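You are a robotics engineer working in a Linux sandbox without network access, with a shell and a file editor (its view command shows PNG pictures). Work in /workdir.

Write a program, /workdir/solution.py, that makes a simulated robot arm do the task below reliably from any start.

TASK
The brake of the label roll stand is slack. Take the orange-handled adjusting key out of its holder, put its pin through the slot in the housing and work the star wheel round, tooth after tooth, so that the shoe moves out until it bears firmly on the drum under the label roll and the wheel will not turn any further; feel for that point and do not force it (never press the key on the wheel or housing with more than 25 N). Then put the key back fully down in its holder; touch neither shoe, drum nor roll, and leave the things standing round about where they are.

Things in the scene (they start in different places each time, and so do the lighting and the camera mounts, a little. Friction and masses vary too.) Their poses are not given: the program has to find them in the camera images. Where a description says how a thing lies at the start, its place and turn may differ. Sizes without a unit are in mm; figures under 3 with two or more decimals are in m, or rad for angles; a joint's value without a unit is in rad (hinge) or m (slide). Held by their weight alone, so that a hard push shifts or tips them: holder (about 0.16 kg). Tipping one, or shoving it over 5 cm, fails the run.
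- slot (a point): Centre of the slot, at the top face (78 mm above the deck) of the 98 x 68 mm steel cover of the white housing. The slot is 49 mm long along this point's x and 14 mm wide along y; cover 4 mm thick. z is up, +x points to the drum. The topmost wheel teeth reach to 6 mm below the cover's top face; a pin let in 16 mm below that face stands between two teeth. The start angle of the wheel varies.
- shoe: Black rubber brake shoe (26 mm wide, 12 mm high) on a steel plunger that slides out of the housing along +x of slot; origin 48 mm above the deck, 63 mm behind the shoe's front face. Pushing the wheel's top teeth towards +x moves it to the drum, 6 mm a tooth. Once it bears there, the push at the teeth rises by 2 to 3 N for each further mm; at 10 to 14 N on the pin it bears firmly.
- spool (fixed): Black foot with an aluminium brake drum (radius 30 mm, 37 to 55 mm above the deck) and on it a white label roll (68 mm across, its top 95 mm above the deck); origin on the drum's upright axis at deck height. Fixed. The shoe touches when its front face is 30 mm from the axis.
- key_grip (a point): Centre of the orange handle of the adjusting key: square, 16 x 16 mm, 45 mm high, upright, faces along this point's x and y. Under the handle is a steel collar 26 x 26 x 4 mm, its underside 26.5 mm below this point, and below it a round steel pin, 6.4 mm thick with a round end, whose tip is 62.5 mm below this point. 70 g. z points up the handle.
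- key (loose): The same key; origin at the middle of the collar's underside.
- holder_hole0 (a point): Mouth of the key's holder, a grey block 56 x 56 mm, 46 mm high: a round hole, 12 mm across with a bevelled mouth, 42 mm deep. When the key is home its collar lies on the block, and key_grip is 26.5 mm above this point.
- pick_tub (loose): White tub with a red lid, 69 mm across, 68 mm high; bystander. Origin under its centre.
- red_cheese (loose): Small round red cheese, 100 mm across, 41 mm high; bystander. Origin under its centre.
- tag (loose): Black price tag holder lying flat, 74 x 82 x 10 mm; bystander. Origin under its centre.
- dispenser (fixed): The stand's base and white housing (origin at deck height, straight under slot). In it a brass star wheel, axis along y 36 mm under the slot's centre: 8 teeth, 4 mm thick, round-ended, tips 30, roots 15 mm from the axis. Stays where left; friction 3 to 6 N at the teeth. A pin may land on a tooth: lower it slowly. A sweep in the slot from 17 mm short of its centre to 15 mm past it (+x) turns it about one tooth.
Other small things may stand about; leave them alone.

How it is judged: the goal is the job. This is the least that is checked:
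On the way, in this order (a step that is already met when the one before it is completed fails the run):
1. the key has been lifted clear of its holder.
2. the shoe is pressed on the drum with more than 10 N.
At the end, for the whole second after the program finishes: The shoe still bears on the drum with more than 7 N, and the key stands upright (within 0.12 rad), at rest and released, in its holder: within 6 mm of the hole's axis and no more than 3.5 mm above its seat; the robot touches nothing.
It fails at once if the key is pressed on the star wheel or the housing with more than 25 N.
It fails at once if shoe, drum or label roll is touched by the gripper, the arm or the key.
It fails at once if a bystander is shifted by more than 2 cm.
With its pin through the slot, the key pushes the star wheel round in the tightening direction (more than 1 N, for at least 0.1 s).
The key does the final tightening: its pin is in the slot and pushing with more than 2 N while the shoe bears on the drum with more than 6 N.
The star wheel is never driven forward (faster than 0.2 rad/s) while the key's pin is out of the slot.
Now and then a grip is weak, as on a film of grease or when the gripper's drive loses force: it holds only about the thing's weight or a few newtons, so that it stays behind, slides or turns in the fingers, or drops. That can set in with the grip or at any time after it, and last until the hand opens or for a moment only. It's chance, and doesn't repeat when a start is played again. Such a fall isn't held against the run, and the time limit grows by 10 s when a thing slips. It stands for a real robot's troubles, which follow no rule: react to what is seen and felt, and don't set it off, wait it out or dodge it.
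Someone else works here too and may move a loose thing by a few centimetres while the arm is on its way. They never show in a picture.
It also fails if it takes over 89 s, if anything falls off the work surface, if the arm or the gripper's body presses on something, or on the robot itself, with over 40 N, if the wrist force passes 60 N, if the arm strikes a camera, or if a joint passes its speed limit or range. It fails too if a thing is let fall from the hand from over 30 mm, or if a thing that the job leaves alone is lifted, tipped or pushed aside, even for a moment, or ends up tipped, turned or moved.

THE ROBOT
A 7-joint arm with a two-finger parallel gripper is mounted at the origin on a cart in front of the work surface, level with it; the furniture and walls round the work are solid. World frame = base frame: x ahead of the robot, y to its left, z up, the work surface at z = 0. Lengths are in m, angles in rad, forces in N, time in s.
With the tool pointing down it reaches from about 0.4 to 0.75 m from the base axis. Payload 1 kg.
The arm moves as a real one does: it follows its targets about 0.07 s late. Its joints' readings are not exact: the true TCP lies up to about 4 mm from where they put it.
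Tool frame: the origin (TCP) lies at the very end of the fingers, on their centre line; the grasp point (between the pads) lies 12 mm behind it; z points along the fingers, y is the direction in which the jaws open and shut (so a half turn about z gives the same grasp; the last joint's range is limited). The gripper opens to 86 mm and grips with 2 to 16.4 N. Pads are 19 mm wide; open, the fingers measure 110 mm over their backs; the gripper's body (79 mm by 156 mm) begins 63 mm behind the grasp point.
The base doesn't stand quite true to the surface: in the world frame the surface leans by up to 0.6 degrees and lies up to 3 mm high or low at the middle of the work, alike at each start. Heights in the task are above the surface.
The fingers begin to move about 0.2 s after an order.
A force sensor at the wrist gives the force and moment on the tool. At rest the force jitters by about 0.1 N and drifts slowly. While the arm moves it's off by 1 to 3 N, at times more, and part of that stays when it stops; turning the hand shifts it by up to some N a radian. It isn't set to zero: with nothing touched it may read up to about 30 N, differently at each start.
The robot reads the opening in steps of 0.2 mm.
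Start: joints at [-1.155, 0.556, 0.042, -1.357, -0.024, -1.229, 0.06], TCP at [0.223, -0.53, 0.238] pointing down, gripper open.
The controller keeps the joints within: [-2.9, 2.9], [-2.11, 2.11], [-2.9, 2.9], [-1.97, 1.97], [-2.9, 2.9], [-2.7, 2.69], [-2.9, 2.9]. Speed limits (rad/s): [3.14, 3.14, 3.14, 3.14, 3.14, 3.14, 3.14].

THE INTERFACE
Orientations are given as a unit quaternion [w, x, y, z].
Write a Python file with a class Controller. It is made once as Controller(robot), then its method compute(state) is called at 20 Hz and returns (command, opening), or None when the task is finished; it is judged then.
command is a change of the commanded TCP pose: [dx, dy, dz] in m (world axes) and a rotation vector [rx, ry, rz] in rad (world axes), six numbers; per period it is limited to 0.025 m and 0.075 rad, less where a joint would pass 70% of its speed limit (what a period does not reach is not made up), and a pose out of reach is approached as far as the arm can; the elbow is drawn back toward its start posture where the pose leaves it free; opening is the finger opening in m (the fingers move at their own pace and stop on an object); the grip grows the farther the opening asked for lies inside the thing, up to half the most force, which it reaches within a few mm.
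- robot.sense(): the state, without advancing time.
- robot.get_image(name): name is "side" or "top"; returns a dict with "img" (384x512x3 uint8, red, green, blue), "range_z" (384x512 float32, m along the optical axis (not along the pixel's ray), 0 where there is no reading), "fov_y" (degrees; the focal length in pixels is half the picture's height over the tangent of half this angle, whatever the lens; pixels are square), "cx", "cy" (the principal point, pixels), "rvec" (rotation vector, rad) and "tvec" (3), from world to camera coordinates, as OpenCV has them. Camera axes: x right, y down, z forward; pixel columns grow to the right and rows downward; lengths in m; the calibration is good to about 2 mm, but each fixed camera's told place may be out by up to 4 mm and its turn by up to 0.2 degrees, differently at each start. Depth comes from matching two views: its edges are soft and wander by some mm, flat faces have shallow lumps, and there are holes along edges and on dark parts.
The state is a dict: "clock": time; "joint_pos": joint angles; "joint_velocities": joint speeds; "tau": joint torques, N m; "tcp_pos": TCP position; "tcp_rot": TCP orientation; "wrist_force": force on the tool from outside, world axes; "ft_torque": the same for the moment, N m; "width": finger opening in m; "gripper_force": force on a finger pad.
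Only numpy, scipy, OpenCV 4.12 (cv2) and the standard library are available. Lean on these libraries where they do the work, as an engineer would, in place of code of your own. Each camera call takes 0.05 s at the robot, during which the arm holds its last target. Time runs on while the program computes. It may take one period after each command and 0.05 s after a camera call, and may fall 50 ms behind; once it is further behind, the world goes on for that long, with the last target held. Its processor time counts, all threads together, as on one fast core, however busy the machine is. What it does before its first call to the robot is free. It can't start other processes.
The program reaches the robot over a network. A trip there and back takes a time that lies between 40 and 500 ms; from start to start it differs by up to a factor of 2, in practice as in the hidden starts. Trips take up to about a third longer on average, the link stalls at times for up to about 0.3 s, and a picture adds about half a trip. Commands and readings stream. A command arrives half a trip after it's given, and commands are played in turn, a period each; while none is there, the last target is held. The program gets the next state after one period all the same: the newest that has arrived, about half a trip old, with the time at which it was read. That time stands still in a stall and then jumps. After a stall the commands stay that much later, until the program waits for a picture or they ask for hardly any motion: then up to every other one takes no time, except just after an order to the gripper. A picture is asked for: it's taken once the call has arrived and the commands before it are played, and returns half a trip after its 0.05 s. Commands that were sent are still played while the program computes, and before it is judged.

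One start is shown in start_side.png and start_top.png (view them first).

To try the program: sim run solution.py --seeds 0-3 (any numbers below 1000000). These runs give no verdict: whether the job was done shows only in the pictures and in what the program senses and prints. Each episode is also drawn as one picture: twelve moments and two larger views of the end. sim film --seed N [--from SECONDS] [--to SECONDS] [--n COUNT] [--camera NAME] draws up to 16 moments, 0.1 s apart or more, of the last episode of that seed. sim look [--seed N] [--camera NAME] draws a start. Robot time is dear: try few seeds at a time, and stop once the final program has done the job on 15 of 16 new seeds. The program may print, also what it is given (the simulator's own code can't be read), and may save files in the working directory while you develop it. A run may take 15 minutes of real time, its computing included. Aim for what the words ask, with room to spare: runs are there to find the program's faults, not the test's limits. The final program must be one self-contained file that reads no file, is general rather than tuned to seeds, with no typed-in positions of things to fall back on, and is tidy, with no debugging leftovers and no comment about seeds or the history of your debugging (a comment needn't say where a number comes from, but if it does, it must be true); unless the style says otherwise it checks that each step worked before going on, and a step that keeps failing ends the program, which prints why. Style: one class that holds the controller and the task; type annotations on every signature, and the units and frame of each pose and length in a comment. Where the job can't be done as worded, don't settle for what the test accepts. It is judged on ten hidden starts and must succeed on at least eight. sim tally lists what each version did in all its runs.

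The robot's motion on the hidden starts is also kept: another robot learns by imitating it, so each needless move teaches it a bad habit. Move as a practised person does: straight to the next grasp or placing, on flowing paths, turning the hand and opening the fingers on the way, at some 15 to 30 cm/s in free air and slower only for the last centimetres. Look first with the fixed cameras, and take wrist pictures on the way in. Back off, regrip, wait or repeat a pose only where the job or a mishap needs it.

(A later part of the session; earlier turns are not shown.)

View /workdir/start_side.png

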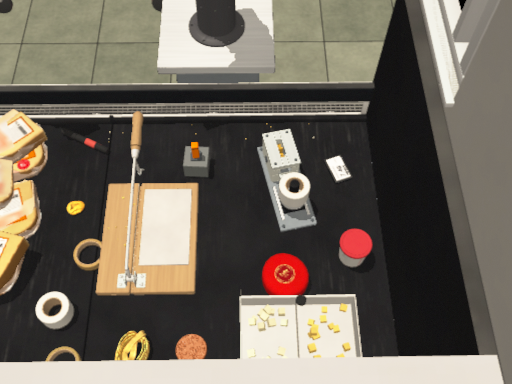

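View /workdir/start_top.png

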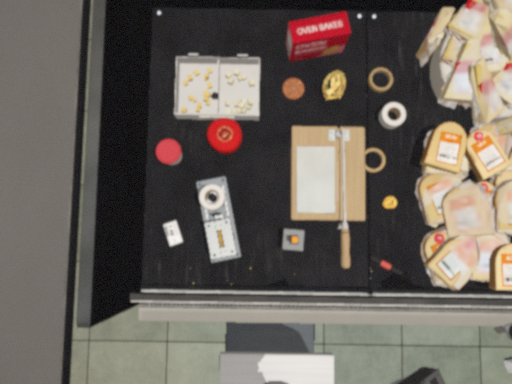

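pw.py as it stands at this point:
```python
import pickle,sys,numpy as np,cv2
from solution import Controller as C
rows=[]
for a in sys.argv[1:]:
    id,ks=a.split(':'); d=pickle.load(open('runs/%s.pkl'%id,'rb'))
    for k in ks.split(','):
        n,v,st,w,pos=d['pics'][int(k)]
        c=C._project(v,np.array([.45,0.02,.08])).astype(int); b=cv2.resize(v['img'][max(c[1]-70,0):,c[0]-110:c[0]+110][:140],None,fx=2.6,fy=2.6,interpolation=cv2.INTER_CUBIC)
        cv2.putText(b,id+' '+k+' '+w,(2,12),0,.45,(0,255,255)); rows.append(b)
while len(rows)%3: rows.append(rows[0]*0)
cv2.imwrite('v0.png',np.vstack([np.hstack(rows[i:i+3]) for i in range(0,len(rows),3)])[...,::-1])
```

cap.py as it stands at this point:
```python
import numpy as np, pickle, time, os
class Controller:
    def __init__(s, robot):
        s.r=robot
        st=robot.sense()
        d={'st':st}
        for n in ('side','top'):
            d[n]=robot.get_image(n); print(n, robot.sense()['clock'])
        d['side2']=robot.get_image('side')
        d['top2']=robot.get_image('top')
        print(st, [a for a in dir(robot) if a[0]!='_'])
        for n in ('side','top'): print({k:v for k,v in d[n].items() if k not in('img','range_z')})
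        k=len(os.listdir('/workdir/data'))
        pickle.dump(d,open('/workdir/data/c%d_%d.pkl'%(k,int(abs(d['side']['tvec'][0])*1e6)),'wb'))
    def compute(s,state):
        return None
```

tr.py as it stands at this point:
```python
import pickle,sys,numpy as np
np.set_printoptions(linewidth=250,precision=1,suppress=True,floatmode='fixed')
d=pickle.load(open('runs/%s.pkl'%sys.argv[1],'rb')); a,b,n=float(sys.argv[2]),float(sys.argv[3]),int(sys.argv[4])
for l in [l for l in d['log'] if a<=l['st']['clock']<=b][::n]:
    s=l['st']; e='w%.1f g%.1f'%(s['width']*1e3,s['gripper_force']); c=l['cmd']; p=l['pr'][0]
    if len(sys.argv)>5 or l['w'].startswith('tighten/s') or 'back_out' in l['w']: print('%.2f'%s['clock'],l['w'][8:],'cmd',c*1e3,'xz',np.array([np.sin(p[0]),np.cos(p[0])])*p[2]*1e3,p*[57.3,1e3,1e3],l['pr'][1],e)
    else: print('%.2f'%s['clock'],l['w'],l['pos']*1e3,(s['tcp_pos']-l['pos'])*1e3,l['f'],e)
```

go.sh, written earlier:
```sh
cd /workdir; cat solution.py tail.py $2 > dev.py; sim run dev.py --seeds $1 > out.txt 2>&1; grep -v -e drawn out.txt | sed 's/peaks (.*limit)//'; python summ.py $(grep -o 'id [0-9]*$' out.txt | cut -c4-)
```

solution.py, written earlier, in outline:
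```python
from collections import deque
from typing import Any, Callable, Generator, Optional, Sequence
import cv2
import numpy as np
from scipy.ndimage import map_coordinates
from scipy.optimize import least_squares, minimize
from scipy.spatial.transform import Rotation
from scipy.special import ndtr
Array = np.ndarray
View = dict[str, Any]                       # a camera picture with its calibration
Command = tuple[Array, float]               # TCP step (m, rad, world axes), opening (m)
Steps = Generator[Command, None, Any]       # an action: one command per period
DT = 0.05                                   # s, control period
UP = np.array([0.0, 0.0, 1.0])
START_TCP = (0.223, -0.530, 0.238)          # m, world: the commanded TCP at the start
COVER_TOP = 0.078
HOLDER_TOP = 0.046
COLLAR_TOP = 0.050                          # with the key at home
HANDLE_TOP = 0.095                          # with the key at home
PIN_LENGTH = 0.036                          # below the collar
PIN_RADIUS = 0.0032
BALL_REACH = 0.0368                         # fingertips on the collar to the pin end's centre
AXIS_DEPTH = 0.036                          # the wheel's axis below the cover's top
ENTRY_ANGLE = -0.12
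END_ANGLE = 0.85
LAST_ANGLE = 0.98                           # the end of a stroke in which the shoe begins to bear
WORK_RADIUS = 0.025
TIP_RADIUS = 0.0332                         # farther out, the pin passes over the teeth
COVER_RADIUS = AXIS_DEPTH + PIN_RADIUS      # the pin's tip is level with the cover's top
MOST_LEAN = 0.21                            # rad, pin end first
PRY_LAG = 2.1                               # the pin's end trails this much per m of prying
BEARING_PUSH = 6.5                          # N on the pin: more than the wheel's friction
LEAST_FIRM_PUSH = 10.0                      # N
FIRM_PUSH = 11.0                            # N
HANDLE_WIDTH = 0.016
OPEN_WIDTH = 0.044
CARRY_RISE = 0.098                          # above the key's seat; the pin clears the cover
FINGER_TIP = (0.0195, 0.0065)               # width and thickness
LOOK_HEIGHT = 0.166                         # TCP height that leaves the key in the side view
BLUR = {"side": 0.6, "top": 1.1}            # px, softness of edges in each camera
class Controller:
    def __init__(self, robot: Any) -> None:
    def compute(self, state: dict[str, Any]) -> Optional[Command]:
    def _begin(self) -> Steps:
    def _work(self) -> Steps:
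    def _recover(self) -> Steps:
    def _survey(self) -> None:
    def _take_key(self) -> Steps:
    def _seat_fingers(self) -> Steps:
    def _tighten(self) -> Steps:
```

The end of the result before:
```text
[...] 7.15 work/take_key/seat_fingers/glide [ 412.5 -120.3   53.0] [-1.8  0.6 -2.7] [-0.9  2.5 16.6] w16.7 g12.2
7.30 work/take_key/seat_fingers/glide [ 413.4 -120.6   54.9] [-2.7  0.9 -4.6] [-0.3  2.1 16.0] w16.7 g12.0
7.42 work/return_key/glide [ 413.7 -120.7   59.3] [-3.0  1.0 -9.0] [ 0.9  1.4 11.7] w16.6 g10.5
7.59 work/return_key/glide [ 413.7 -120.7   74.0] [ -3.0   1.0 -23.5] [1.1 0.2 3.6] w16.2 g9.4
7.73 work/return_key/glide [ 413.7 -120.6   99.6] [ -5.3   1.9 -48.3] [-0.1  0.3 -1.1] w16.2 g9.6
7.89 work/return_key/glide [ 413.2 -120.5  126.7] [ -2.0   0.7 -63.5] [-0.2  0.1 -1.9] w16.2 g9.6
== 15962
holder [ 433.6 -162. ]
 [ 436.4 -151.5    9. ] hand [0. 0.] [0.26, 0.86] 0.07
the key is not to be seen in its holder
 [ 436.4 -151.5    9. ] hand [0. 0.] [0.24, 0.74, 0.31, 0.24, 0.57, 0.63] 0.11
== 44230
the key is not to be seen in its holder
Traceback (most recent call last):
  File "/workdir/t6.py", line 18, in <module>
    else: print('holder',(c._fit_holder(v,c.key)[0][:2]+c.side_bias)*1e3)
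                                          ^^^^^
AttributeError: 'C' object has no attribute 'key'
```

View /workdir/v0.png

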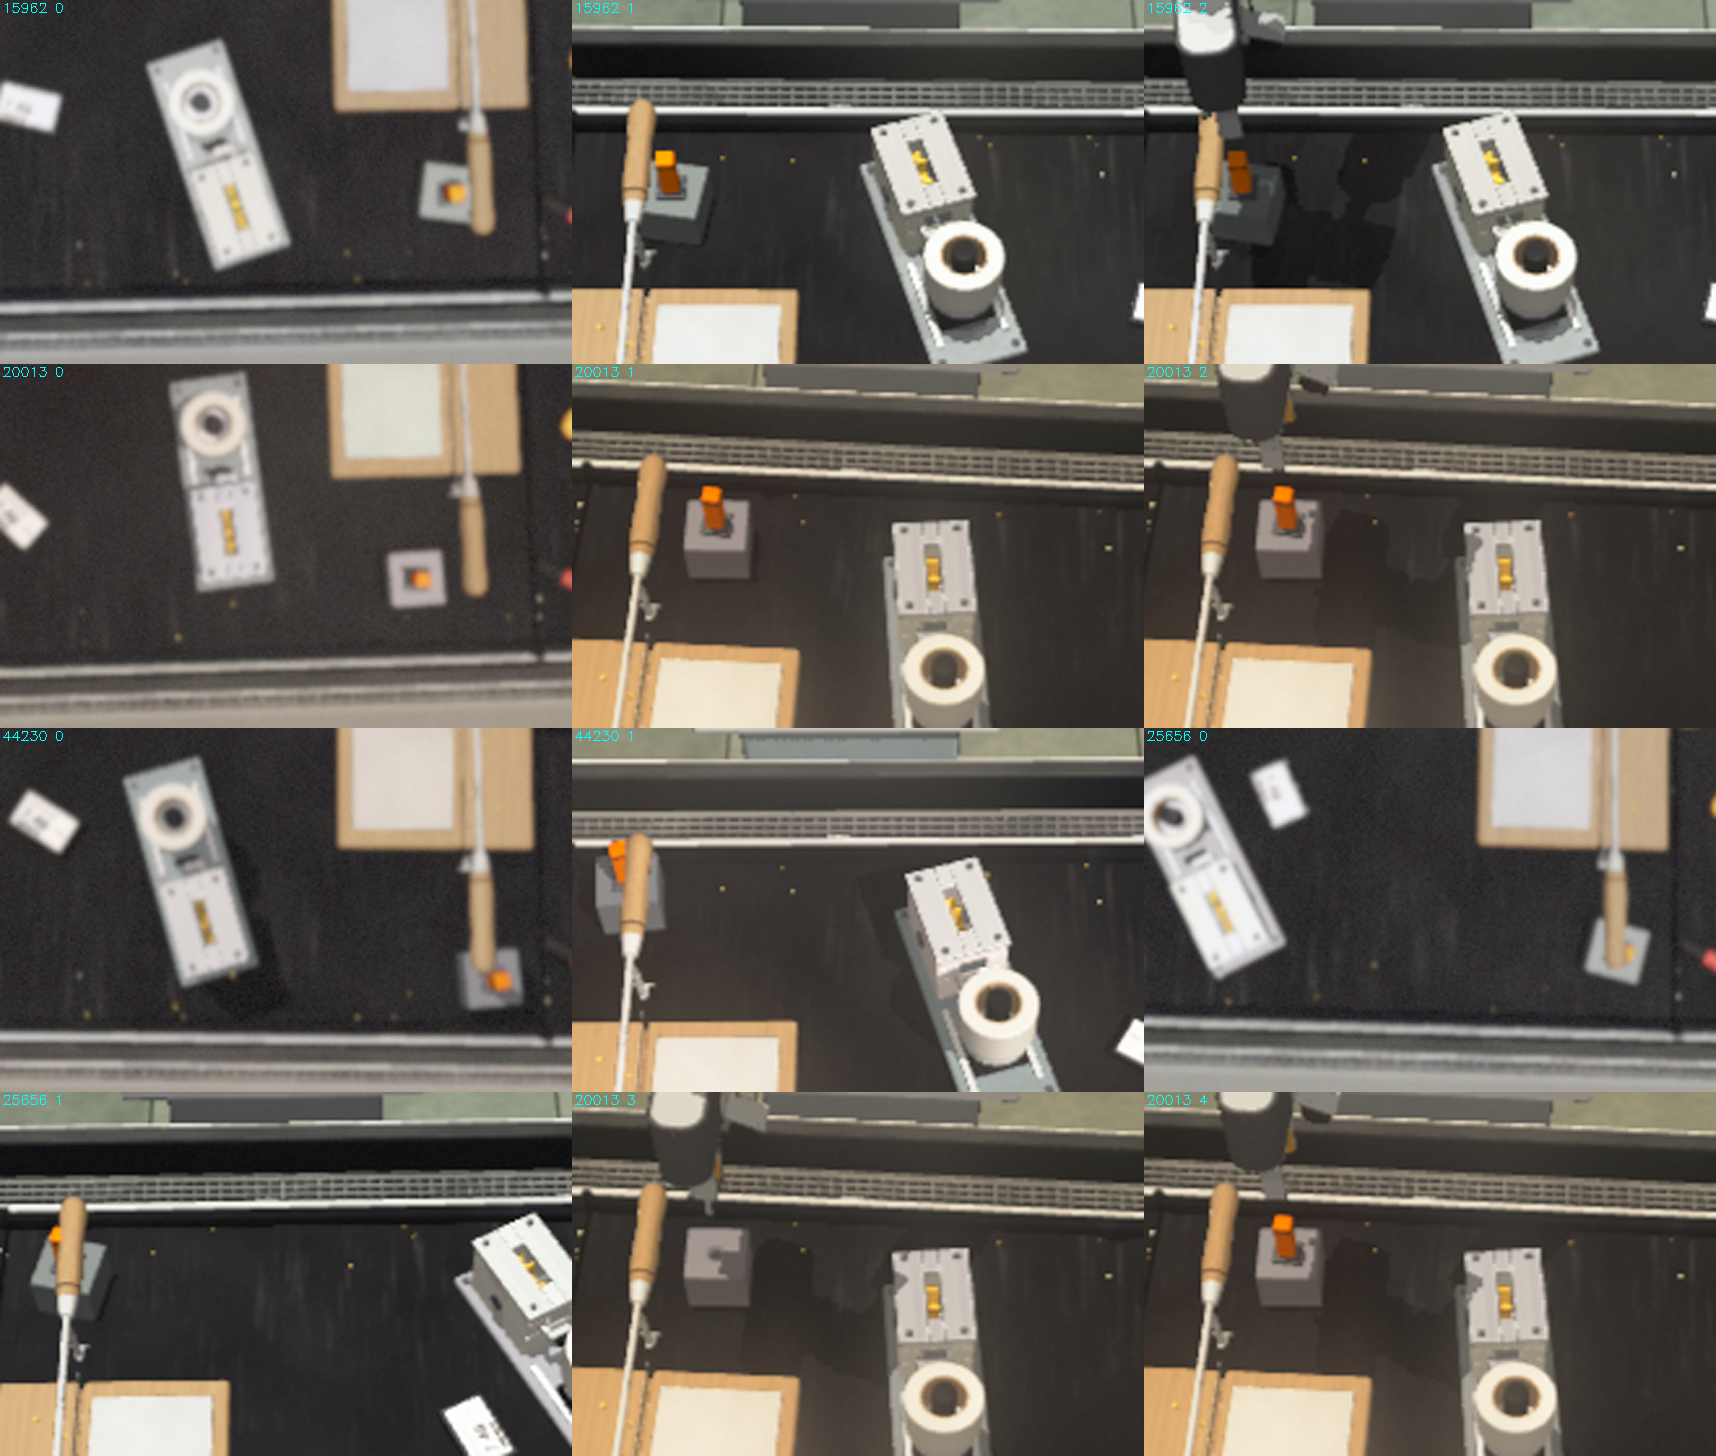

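```bash
cd /workdir; for i in $(seq 14 53); do sim look --seed $i --camera top >/dev/null; done; ls pics | tail -3; python - <<'E'
import cv2,numpy as np,glob
r=[]
for i in range(14,54):
    f=glob.glob('/workdir/pics/look_%d*.png'%i)[0]; a=cv2.imread(f)
    if i==14: print(a.shape)
    a=cv2.resize(a,(512,384),interpolation=cv2.INTER_AREA)[140:310,150:400].copy(); cv2.putText(a,str(i),(2,12),0,.45,(0,255,255)); r.append(a)
cv2.imwrite('/workdir/v0.png',np.vstack([np.hstack(r[i:i+8]) for i in range(0,40,8)]))
E
python - <<'E'
import pickle,numpy as np
d=pickle.load(open('/workdir/runs/15962.pkl','rb'))
for l in d['log']:
    if np.linalg.norm(l['f'])>2.5: print(l['st']['clock'],l['st']['tcp_pos'],l['f'],l['st']['joint_velocities'].round(2))
E
```

View /workdir/v0.png

```text
look_8.png
look_9.png
part_0_1.png
(384, 512, 3)
1.45 [ 0.28200219 -0.42538583  0.21907065] [2.04048914 3.79707998 0.49090868] [ 0.28 -0.11  0.07 -0.17  0.12 -0.03  0.15]
1.5 [ 0.28589562 -0.42433781  0.21940735] [3.05147579 2.52736937 1.39231932] [-0.05  0.03 -0.04  0.08 -0.06  0.15  0.04]
1.55 [ 0.28174629 -0.42972721  0.21913994] [-0.17097961 -5.15126245  2.81002059] [ 0.05 -0.02 -0.27 -0.19 -0.13  0.26  0.45]
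1.5917 [ 0.27829665 -0.42590359  0.21715842] [-4.36008617 -5.99579897  1.48109816] [ 0.43 -0.16 -0.17 -0.47  0.04  0.1   0.6 ]
1.65 [ 0.28797121 -0.40808574  0.21412259] [-3.56007446  0.53692819  1.15032703] [ 0.72 -0.18  0.08 -0.41  0.09  0.29  0.66]
1.7 [ 0.30158724 -0.3935811   0.21209952] [3.554591   0.27181731 0.99389485] [ 0.63 -0.16  0.   -0.37  0.06  0.26  0.7 ]
1.75 [ 0.30795488 -0.3815045   0.21005387] [ 1.20857426 -0.83956334  2.02626821] [ 0.53 -0.14 -0.11 -0.38 -0.02  0.2   0.72]
1.8 [ 0.31212029 -0.37107432  0.20797029] [-0.89565913 -2.72806632  1.96062722] [ 0.56 -0.12 -0.1  -0.34  0.    0.23  0.74]
1.85 [ 0.31869219 -0.35940501  0.20579597] [-1.76223352 -1.88114975  1.05024037] [ 0.61 -0.11 -0.04 -0.32  0.04  0.22  0.76]
Traceback (most recent call last):
  File "<stdin>", line 4, in <module>
IndexError: list index out of range
```

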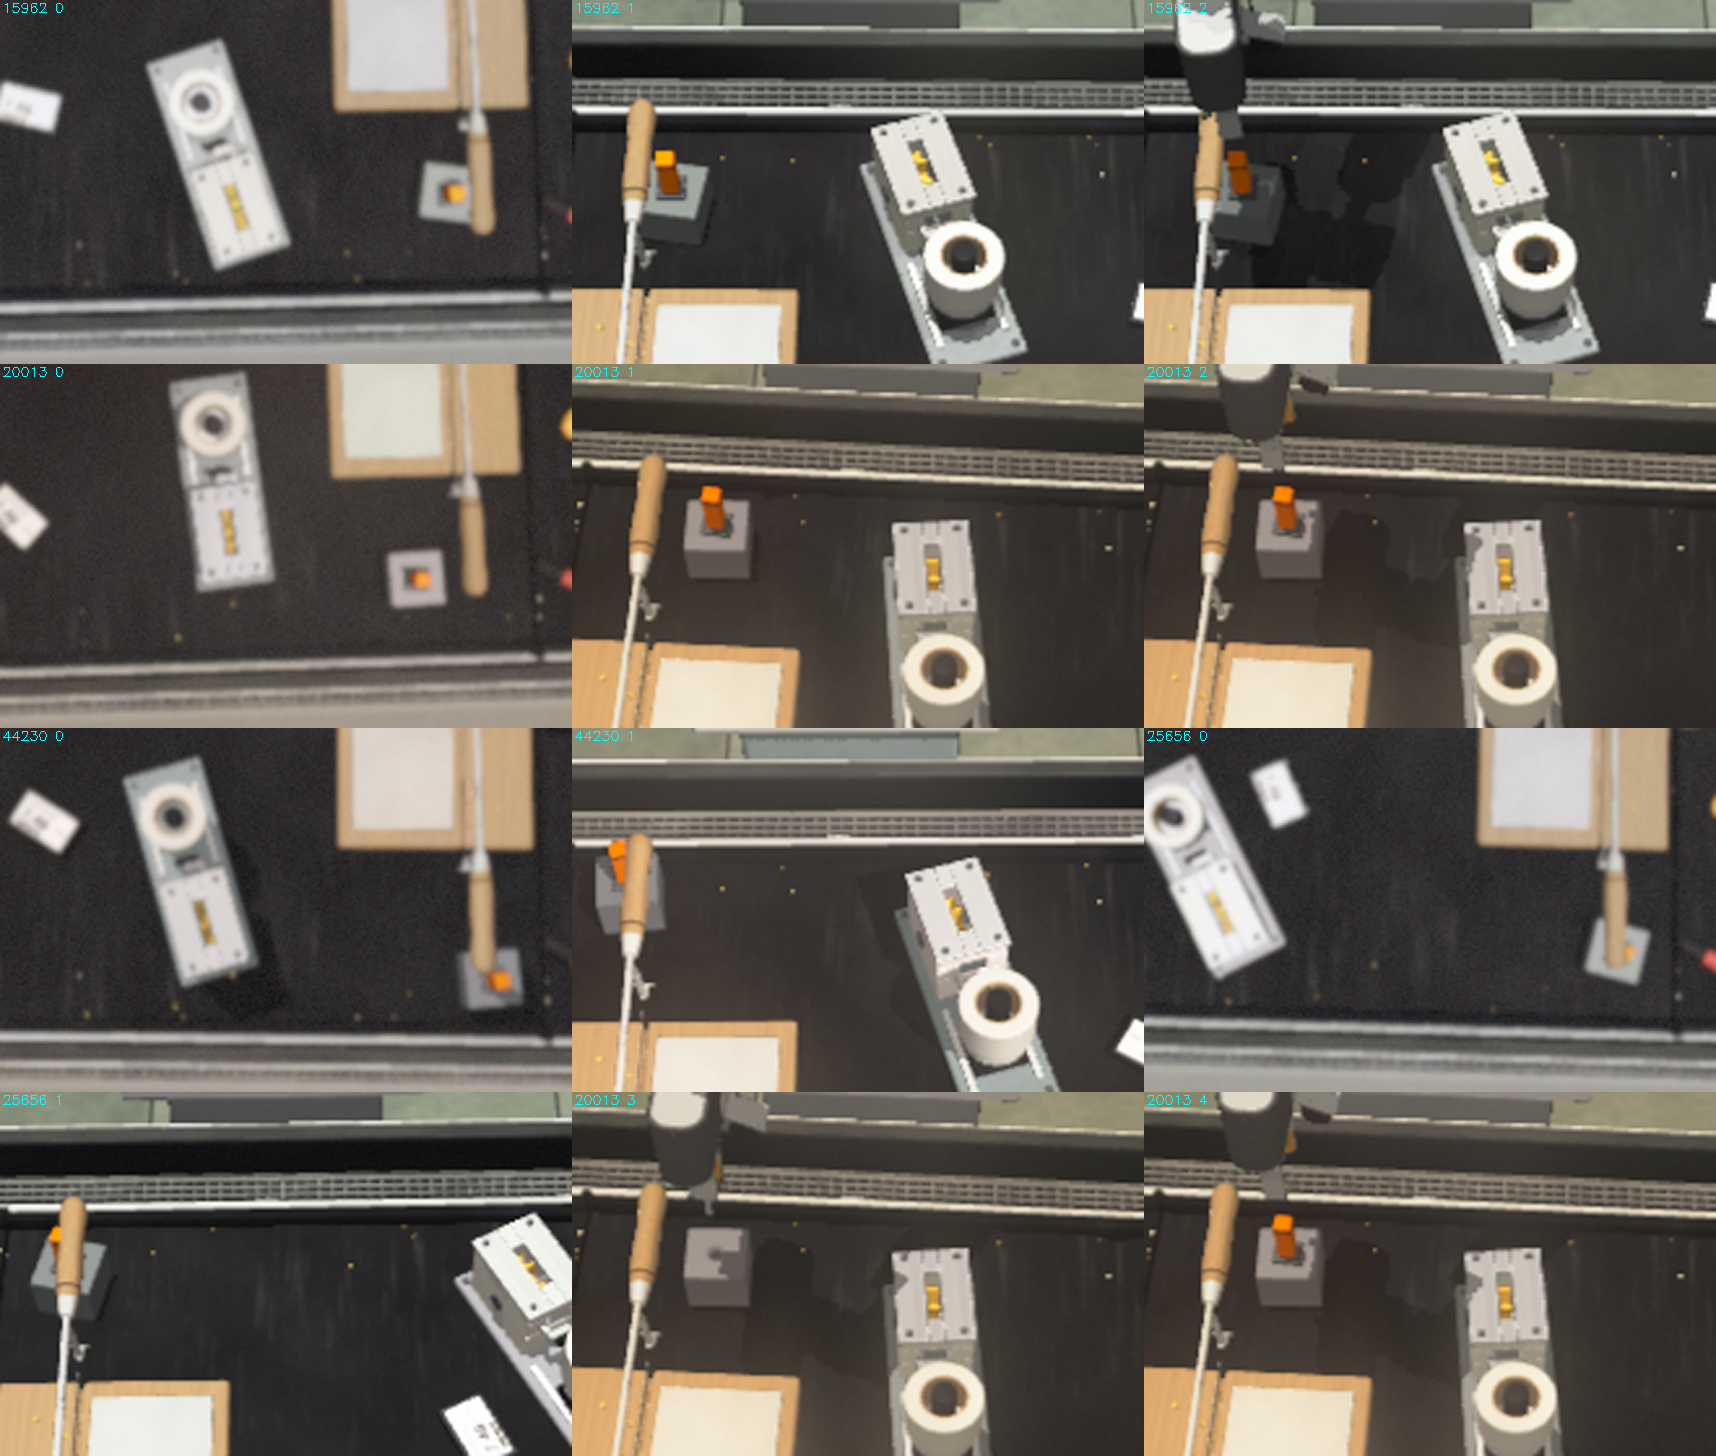

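```bash
cd /workdir; ls pics | grep look | sort -V | sed -n '1,2p;$p'; python - <<'E'
import cv2,numpy as np,glob
r=[]
for i in range(14,54):
    a=cv2.imread('/workdir/pics/look_%d.png'%(i-12))[140:310,150:400].copy(); cv2.putText(a,str(i),(2,12),0,.45,(0,255,255)); r.append(a)
cv2.imwrite('/workdir/v1.png',np.vstack([np.hstack(r[i:i+8]) for i in range(0,40,8)]))
E
```

View /workdir/v1.png

```text
look_1.png
look_2.png
look_41.png
```

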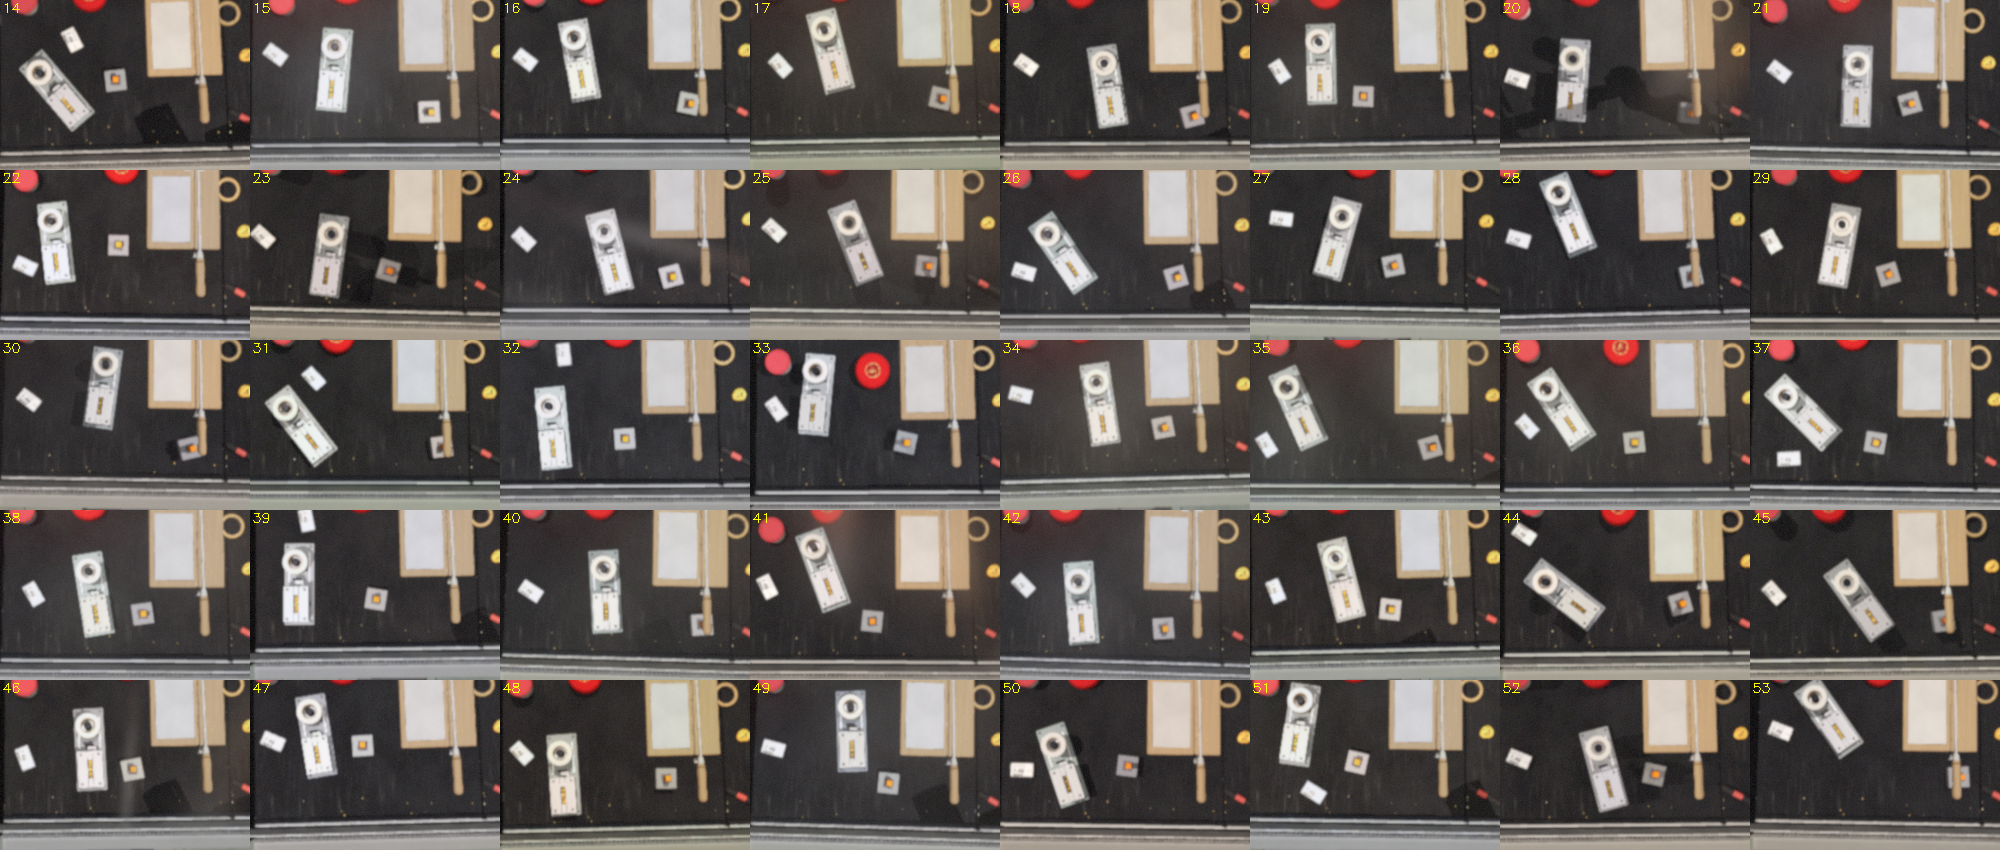

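```bash
cd /workdir; cat > ex3.py <<'E'

class Controller(Controller):
    def _begin(s):
        s._survey(); s.opening=0.0
        for x,y in((.44,-.178),(.41,-.178)):
            yield from s._glide([[x,y,.17]],s._down(0)); yield from s._wait(.3); s._look('side'); s._tare()
            yield from s._glide([[x,y,.14]],s.rot,.1,.01)
            t=yield from s._feel([x,y,.095],.01,.004,2.5)
            print('touched',t,s.state['tcp_pos'],s._force()); s._look('side'); s._look('top')
            yield from s._glide([[x,y,.17]],s.rot,.05)
E
bash go.sh 3 ex3.py 2>&1 | head; python pw.py 26935:0,2,3,4,5,6
```

View /workdir/v0.png

```text
seed 3: ran (20.22 s, 0.13 s of it while the program computed)
  : {'wrist_N': 1.77, 'joint_speed': 0.29}
  printed:
    touched False [ 0.44030873 -0.17786976  0.097625  ] [-0.23077899 -0.51582838 -0.17058462]
    touched False [ 0.41020394 -0.17805625  0.09809881] [-0.01356862  0.26906754  0.11944854]
    id 26935
1 run
== 26935 slot [483.1 200.0  32.3] slope [-5.0  3.3] seat 0.0 hb [0.0 0.0] key [(490.2, 55.7, 1.9)] j4 -1.91
   glide 0.3 (2.1s) F 2.6 
   wait 2.6 (0.3s) F 0.8
```

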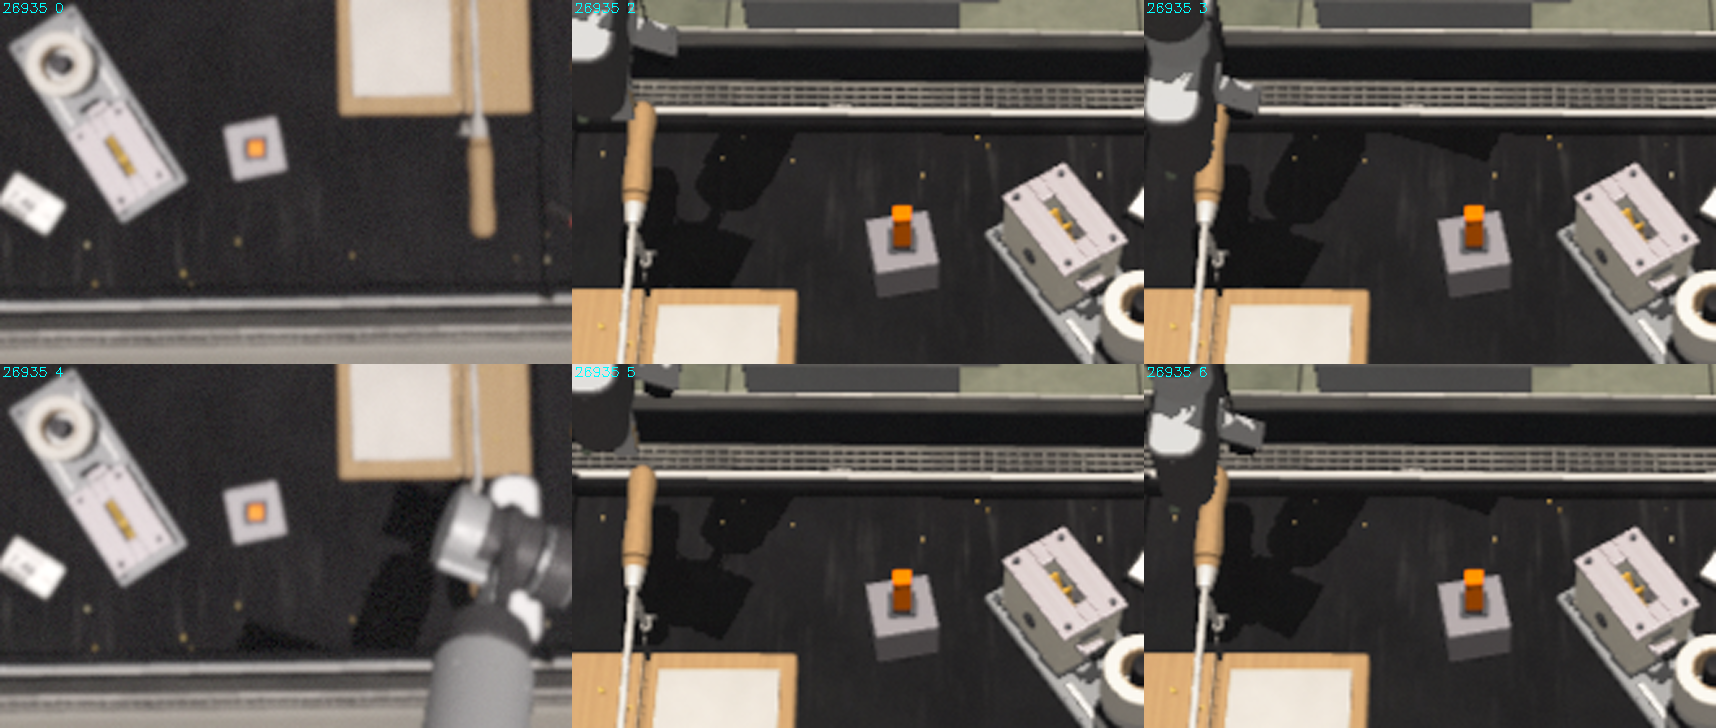

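```bash
cd /workdir; python - <<'E'
import pickle,numpy as np
from solution import *
np.set_printoptions(precision=1,suppress=True,linewidth=200)
c=Controller.__new__(Controller)
for id in '26935 15962 25656'.split():
  d=pickle.load(open('runs/%s.pkl'%id,'rb'))
  for n,v,*_ in d['pics'][:2]:
    im=v['img'].astype(float); ys,xs=np.nonzero((v['range_z']>0)&(im[...,0]>im[...,2]+35)&(im[...,2]>60))
    P=v['eye']+c._rays(v,np.c_[xs,ys])*v['range_z'][ys,xs,None]
    P=P[(P[:,2]>.09)&(abs(P[:,1]+.18)<.05)&(P[:,0]>.35)&(P[:,0]<.52)]
    print(id,n,'x',np.percentile(P[:,0],[1,99])*1e3,[ (np.percentile(P[abs(P[:,0]-x)<.01,1],[3,50,97])*1e3,round(np.percentile(P[abs(P[:,0]-x)<.01,2],70)*1e3)) for x in(.41,.44,.47)])
E
```

```text
26935 top x [397.5 495.7] [(array([-187.5, -171.5, -166.9]), 126), (array([-185.7, -172.4, -167.4]), 121), (array([-183.5, -169.6, -164.6]), 123)]
26935 side x [391.8 493.3] [(array([-177.7, -168.3, -164.7]), 130), (array([-185.1, -169.2, -165.5]), 127), (array([-179.3, -166.6, -161.6]), 126)]
15962 top x [398.7 498.1] [(array([-179.5, -169.4, -165.5]), 120), (array([-178.2, -170.1, -164.9]), 117), (array([-186.4, -171.7, -167.2]), 118)]
15962 side x [381.4 491.9] [(array([-188. , -177.7, -171.2]), 125), (array([-183.7, -173.3, -170.1]), 120), (array([-182.6, -171. , -165.5]), 122)]
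25656 top x [401.8 495.9] [(array([-179.4, -166.5, -160.2]), 124), (array([-179.2, -169.8, -164.7]), 115), (array([-180.3, -168.8, -164.2]), 113)]
25656 side x [389.4 494.7] [(array([-184.4, -169.2, -166.1]), 119), (array([-188.2, -170.3, -166.7]), 129), (array([-185.4, -170.2, -165. ]), 127)]
```

```bash
cd /workdir; cat > cap.py <<'E'
import numpy as np, pickle
class Controller:
    def __init__(s, robot):
        d={n:robot.get_image(n) for n in('top','side')}
        i=int(abs(d['side']['tvec'][0])*1e6); print('id',i)
        pickle.dump(d,open('/workdir/data/s%d.pkl'%i,'wb'))
    def compute(s,state): return None
E
sim run cap.py --seeds 16,18,20,23,28,31,40,44,45,46,51,53 | grep -e ' id' | xargs; python tr.py 28143 25 27.8 2 x; echo;  python tr.py 1753 20.6 22 2 x; echo; python tr.py 1753 24 26.6 3 x; echo; python tr.py 16246 9.8 12.6 2 x
```

```text
id 57333 id 94147 id 111226 id 36709 id 81255 id 42077 id 80457 id 85280 id 58265 id 38521 id 101608 id 82219
25.04 hten/stroke cmd [ 1.5  0.0 25.6] xz [-5.1 28.9] [-10.1  -0.2  29.3] [0.1 0.4 0.3] w16.9 g9.0
25.13 hten/stroke cmd [ 3.1 -0.0 25.1] xz [-5.5 27.3] [-11.4  -0.3  27.9] [-0.6  0.5  0.5] w16.9 g9.0
25.25 hten/stroke cmd [ 4.7 -0.0 24.7] xz [-5.9 24.7] [-13.4  -0.2  25.4] [0.6 0.4 0.1] w16.9 g9.0
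25.35 hten/stroke cmd [ 6.2 -0.0 24.3] xz [-2.1 25.1] [-4.7 -0.6 25.2] [-0.1  0.1  0.3] w16.9 g9.0
25.44 hten/stroke cmd [ 7.7 -0.0 23.8] xz [ 0.4 25.1] [ 0.9 -0.7 25.1] [-0.3  0.7 -0.0] w16.9 g9.0
25.55 hten/stroke cmd [ 9.2 -0.0 23.2] xz [ 1.0 24.7] [ 2.4 -1.0 24.7] [1.1 0.3 0.4] w16.9 g9.3
25.65 hten/stroke cmd [10.7  0.0 22.7] xz [ 1.1 23.8] [ 2.6 -0.8 23.8] [ 3.5 -0.0  1.3] w16.9 g9.6
25.75 hten/stroke cmd [12.0 -0.0 22.3] xz [ 1.7 23.0] [ 4.3 -0.4 23.1] [ 5.8 -0.1  2.9] w16.9 g10.0
25.82 hten/stroke cmd [12.9  0.0 22.2] xz [ 2.2 22.6] [ 5.5 -0.3 22.7] [ 6.7 -0.3  3.6] w16.9 g9.6
25.95 hten/stroke cmd [13.6  0.0 22.3] xz [ 2.6 21.6] [ 6.8 -0.2 21.7] [ 8.8 -0.2  4.0] w16.9 g9.2
26.01 hten/stroke cmd [14.2 -0.0 22.6] xz [ 2.5 21.2] [ 6.7 -0.2 21.3] [ 9.5 -0.2  4.6] w17.1 g9.2
26.15 hten/stroke cmd [15.0 -0.0 23.0] xz [ 2.3 20.6] [ 6.3 -0.0 20.7] [ 9.5 -0.2  4.2] w17.7 g8.7
26.24 hten/stroke cmd [15.7  0.0 23.4] xz [ 2.1 20.5] [ 5.7  0.1 20.6] [ 8.9 -0.3  4.2] w18.0 g8.4
26.35 hten/stroke cmd [16.3 -0.0 23.6] xz [ 2.2 20.4] [ 6.1  0.2 20.5] [ 9.0 -0.3  3.4] w18.0 g8.3
26.44 hten/stroke cmd [16.8  0.0 23.5] xz [ 2.1 20.7] [ 5.8  0.2 20.8] [ 8.7 -0.2  3.2] w18.4 g8.2
26.54 hten/stroke cmd [17.1 -0.0 23.3] xz [ 1.9 21.0] [ 5.2  0.3 21.1] [ 8.9 -0.3  3.5] w18.8 g8.0
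26.65 hten/stroke cmd [17.5 -0.0 23.1] xz [ 1.9 21.3] [ 5.1  0.3 21.4] [ 8.6 -0.1  3.1] w19.1 g8.1
26.75 hten/stroke cmd [17.8 -0.0 22.9] xz [ 2.2 21.4] [ 5.8  0.3 21.5] [ 9.2 -0.3  3.9] w19.1 g8.5
26.85 hten/stroke cmd [18.1 -0.0 22.6] xz [ 2.1 21.6] [ 5.4  0.3 21.7] [ 9.4 -0.2  4.6] w19.5 g8.7
26.95 hten/stroke cmd [18.4  0.0 22.4] xz [ 1.5 21.4] [ 4.1  0.4 21.4] [ 9.2 -0.2  4.7] w19.9 g8.8
27.05 hten/stroke cmd [18.7  0.0 22.1] xz [ 1.4 21.2] [ 3.8  0.6 21.2] [ 9.6 -0.3  5.3] w20.1 g8.8
27.14 hten/stroke cmd [19.0 -0.0 21.9] xz [ 1.3 20.9] [ 3.7  0.7 21.0] [ 9.5 -0.2  5.2] w20.2 g8.8
27.23 hten/stroke cmd [19.3 -0.0 21.6] xz [ 1.2 20.7] [ 3.4  0.8 20.7] [ 9.7 -0.3  5.5] w20.4 g9.1
27.35 hten/stroke cmd [19.7 -0.0 21.4] xz [ 0.8 20.5] [ 2.4  0.9 20.5] [ 9.9 -0.6  6.4] w20.8 g9.3
27.45 hten/back_out cmd [19.2  0.0 21.4] xz [ 0.8 20.6] [ 2.3  0.8 20.6] [10.3 -0.1  7.5] w21.0 g10.0
27.54 hten/back_out cmd [14.9  0.2 21.8] xz [ 0.6 20.7] [ 1.7  0.6 20.7] [10.1  0.2  8.2] w21.3 g10.5
27.64 hten/back_out cmd [10.0  0.4 23.2] xz [ 0.7 20.7] [ 2.0  0.5 20.8] [10.1  0.2  9.3] w21.5 g10.9
27.74 hten/back_out cmd [ 5.7  0.6 25.9] xz [ 0.7 20.8] [ 1.8  0.4 20.8] [11.1  0.4  9.8] w21.7 g11.3

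20.73 hten/stroke cmd [15.0 -0.0 21.2] xz [12.1 22.9] [27.9  0.1 25.9] [ 3.2  0.0 -0.2] w16.6 g9.5
20.82 hten/stroke cmd [16.2 -0.0 20.2] xz [12.4 23.2] [28.2  0.2 26.3] [ 3.6 -0.1  0.2] w16.6 g9.5
20.94 hten/stroke cmd [17.3  0.0 19.0] xz [12.9 23.0] [29.3  0.1 26.3] [3.7 0.1 0.2] w16.6 g9.5
21.04 hten/stroke cmd [18.3  0.0 17.8] xz [14.0 22.2] [32.3  0.2 26.2] [ 3.7  0.1 -0.3] w16.6 g9.5
21.14 hten/stroke cmd [18.9  0.0 16.8] xz [15.0 21.8] [34.5  0.2 26.5] [ 3.9 -0.3 -0.0] w16.6 g9.5
21.23 hten/stroke cmd [19.1 -0.0 16.2] xz [16.2 20.7] [38.0  0.2 26.3] [ 3.8 -0.1  0.1] w16.6 g9.5
21.33 hten/stroke cmd [19.1 -0.0 15.7] xz [17.2 19.6] [41.4  0.2 26.1] [3.7 0.4 0.3] w16.6 g9.6
21.43 hten/stroke cmd [19.2 -0.0 15.3] xz [18.1 18.4] [44.6  0.2 25.8] [3.7 0.4 0.7] w16.6 g9.6
21.52 hten/stroke cmd [19.3  0.0 14.9] xz [18.5 17.8] [46.1  0.2 25.7] [5.2 0.3 0.7] w16.6 g9.9
21.63 hten/back_out cmd [19.4  0.0 15.5] xz [18.8 17.4] [47.2  0.1 25.6] [6.3 0.3 1.0] w16.6 g10.1
21.72 hten/back_out cmd [19.2  0.1 20.3] xz [18.9 17.2] [47.7  0.1 25.6] [7.1 0.5 1.2] w16.6 g10.2
21.84 hten/back_out cmd [18.6  0.1 25.7] xz [19.1 17.0] [48.5  0.1 25.6] [8.1 0.6 1.9] w16.6 g10.3
21.94 hten/back_out cmd [17.8  0.1 31.1] xz [19.3 16.7] [49.1  0.1 25.5] [9.0 0.3 1.9] w16.6 g10.5

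24.04 hten/stroke cmd [ 2.4  0.0 25.2] xz [-5.3 25.8] [-11.6  -0.0  26.4] [ 0.2 -0.3 -0.4] w16.6 g8.9
24.18 hten/stroke cmd [ 4.7 -0.0 24.6] xz [-2.5 24.8] [-5.6  0.2 25.0] [ 0.3 -0.0  0.1] w16.6 g8.9
24.34 hten/stroke cmd [ 7.0  0.0 24.0] xz [ 0.9 24.9] [ 2.0 -1.2 24.9] [ 1.3 -0.0  0.5] w16.6 g9.1
24.49 hten/stroke cmd [ 9.3 -0.0 23.3] xz [ 0.9 23.5] [ 2.2 -0.9 23.5] [ 4.2 -0.2  2.4] w16.6 g9.6
24.64 hten/stroke cmd [10.7 -0.0 23.3] xz [ 1.1 22.2] [ 2.8 -1.0 22.2] [ 7.4 -0.3  3.2] w16.6 g8.9
24.78 hten/stroke cmd [11.6 -0.0 23.7] xz [ 1.2 21.3] [ 3.3 -1.1 21.3] [ 8.2 -0.5  3.4] w16.9 g7.9
24.94 hten/stroke cmd [12.6 -0.0 24.4] xz [ 1.2 21.2] [ 3.2 -1.1 21.2] [ 7.9 -0.3  3.3] w17.3 g7.6
25.08 hten/stroke cmd [14.0 -0.0 24.8] xz [ 1.7 21.3] [ 4.5 -1.1 21.4] [ 7.1 -0.2  1.8] w17.3 g8.9
25.22 hten/stroke cmd [14.9 -0.0 24.7] xz [ 1.6 21.6] [ 4.3 -1.0 21.7] [ 7.6 -0.4  1.7] w17.7 g8.4
25.38 hten/stroke cmd [15.5 -0.0 24.4] xz [ 1.3 22.1] [ 3.4 -1.0 22.1] [ 8.0 -0.5  3.1] w18.4 g8.5
25.52 hten/stroke cmd [16.0  0.0 24.1] xz [ 1.3 22.2] [ 3.3 -1.0 22.2] [8.7 0.2 3.8] w18.8 g8.8
25.68 hten/stroke cmd [16.5  0.0 23.8] xz [ 0.9 21.8] [ 2.4 -1.0 21.8] [ 8.6 -0.5  3.9] w19.1 g8.6
25.84 hten/stroke cmd [17.0 -0.0 23.5] xz [ 0.6 21.4] [ 1.7 -1.0 21.4] [ 8.7 -0.1  3.9] w19.5 g8.6
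25.99 hten/stroke cmd [17.5 -0.0 23.1] xz [ 0.6 21.4] [ 1.5 -1.1 21.4] [ 9.2 -0.0  5.8] w19.9 g9.2
26.06 hten/stroke cmd [18.1 -0.0 22.9] xz [ 0.7 21.4] [ 1.9 -1.1 21.4] [ 9.7 -0.1  6.2] w19.9 g9.5
26.27 hten/back_out cmd [15.9 -0.1 23.0] xz [ 0.5 21.5] [ 1.2 -1.2 21.5] [ 9.8 -0.0  7.5] w20.4 g10.2
26.44 hten/back_out cmd [ 8.3 -0.6 24.5] xz [ 0.5 21.5] [ 1.4 -1.2 21.5] [ 9.9 -0.1  7.8] w20.4 g10.4
26.58 hten/back_out cmd [ 2.5 -1.0 29.7] xz [ 0.3 21.6] [ 0.7 -1.1 21.6] [9.6 0.1 8.3] w20.8 g10.4

9.82 hten/stroke cmd [-4.6  0.0 38.0] xz [-4.3 41.1] [-5.9  0.3 41.4] [-0.0  0.1  0.2] w16.0 g15.2
9.93 hten/stroke cmd [-4.5 -0.0 37.2] xz [-4.4 40.2] [-6.3  0.2 40.4] [-0.1 -0.0  0.1] w16.0 g8.2
10.03 hten/stroke cmd [-4.4 -0.0 36.4] xz [-4.6 39.2] [-6.7  0.0 39.5] [ 0.2  0.1 -0.1] w16.0 g8.2
10.13 hten/stroke cmd [-4.3  0.0 35.6] xz [-4.3 38.5] [-6.4  0.2 38.8] [-0.0 -0.1 -0.1] w16.0 g8.2
10.23 hten/stroke cmd [-4.2  0.0 34.8] xz [-4.2 37.8] [-6.3  0.2 38.0] [-0.1  0.2 -0.1] w16.0 g8.2
10.33 hten/stroke cmd [-4.1 -0.0 34.0] xz [-4.0 37.1] [-6.1  0.3 37.3] [ 0.4 -0.0 -0.2] w16.0 g8.2
10.42 hten/stroke cmd [-4.0 -0.0 33.2] xz [-3.8 36.4] [-5.9  0.3 36.6] [-0.0  0.0  0.1] w16.0 g8.2
10.53 hten/stroke cmd [-3.9  0.0 32.4] xz [-4.2 35.2] [-6.8  0.0 35.5] [ 0.1 -0.1  0.0] w16.0 g8.2
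10.63 hten/stroke cmd [-3.0  0.0 32.0] xz [-3.9 34.7] [-6.5  0.1 34.9] [ 0.0 -0.3  1.2] w16.0 g8.2
10.73 hten/stroke cmd [-1.5  0.0 32.8] xz [-3.8 34.5] [-6.3  0.1 34.7] [ 1.3 -0.2  4.8] w16.0 g8.2
10.83 hten/stroke cmd [ 0.0 -0.0 34.3] xz [-3.7 34.2] [-6.2  0.1 34.4] [ 2.5 -0.2  8.6] w16.0 g8.2
10.88 hten/stroke cmd [ 1.7 -0.0 35.8] xz [-3.7 34.2] [-6.1  0.1 34.4] [ 3.0 -0.2 10.5] w16.0 g8.2
11.03 hten/stroke cmd [ 3.3 -0.0 37.2] xz [-3.5 34.0] [-5.9  0.1 34.2] [ 3.3 -0.1 13.1] w16.0 g8.2
11.13 hten/stroke cmd [ 5.1  0.0 38.5] xz [-3.6 34.2] [-5.9  0.1 34.4] [ 2.5 -0.4  8.2] w16.0 g8.2
11.23 hten/stroke cmd [ 6.8  0.0 39.0] xz [-2.9 34.6] [-4.7  0.1 34.7] [ 1.4 -0.1  2.5] w16.0 g8.2
11.33 hten/stroke cmd [ 6.6  0.0 38.2] xz [-0.2 35.7] [-0.4 -0.5 35.7] [ 0.2 -0.1 -0.3] w16.0 g8.2
11.43 hten/stroke cmd [ 6.5  0.0 37.4] xz [ 3.2 37.7] [ 4.8 -1.0 37.8] [-0.6  0.0 -0.0] w16.0 g8.2
11.53 hten/stroke cmd [ 6.3  0.0 36.6] xz [ 6.5 39.5] [ 9.3 -1.9 40.0] [ 0.0 -0.2  0.1] w16.0 g8.2
11.61 hten/stroke cmd [ 6.3  0.0 36.2] xz [ 7.2 39.0] [10.4 -1.8 39.7] [-0.3 -0.1 -0.5] w16.0 g8.2
11.73 hten/stroke cmd [ 6.1  0.0 35.4] xz [ 6.4 38.0] [ 9.6 -0.6 38.5] [0.0 0.3 0.0] w16.0 g8.2
11.83 hten/stroke cmd [ 6.0  0.0 34.7] xz [ 6.7 37.4] [10.2 -0.6 37.9] [-0.0 -0.1 -0.2] w16.0 g8.2
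11.93 hten/stroke cmd [ 5.9  0.0 34.3] xz [ 7.2 36.9] [11.1  0.1 37.6] [-0.3  0.2  0.0] w16.0 g8.2
12.03 hten/stroke cmd [ 5.9 -0.0 33.9] xz [ 7.8 36.4] [12.1  0.2 37.2] [-0.1 -0.0 -0.0] w16.0 g8.2
12.12 hten/stroke cmd [ 5.8 -0.0 33.5] xz [ 8.1 35.9] [12.7  0.7 36.8] [-0.1  0.2  0.1] w16.0 g8.2
12.22 hten/stroke cmd [ 5.7  0.0 32.7] xz [ 8.2 35.2] [13.1  0.7 36.2] [0.1 0.3 0.1] w16.0 g8.2
12.33 hten/stroke cmd [ 5.5 -0.0 31.9] xz [ 7.2 34.4] [11.8  0.4 35.1] [ 0.1  0.2 -0.1] w16.0 g8.2
12.43 hten/stroke cmd [ 5.4 -0.0 31.1] xz [ 6.8 33.7] [11.5  0.2 34.4] [0.3 0.2 0.1] w16.0 g8.2
12.53 hten/stroke cmd [ 5.3 -0.0 30.3] xz [ 6.2 32.7] [10.8  0.5 33.3] [-0.3 -0.0  0.1] w16.0 g8.2
```

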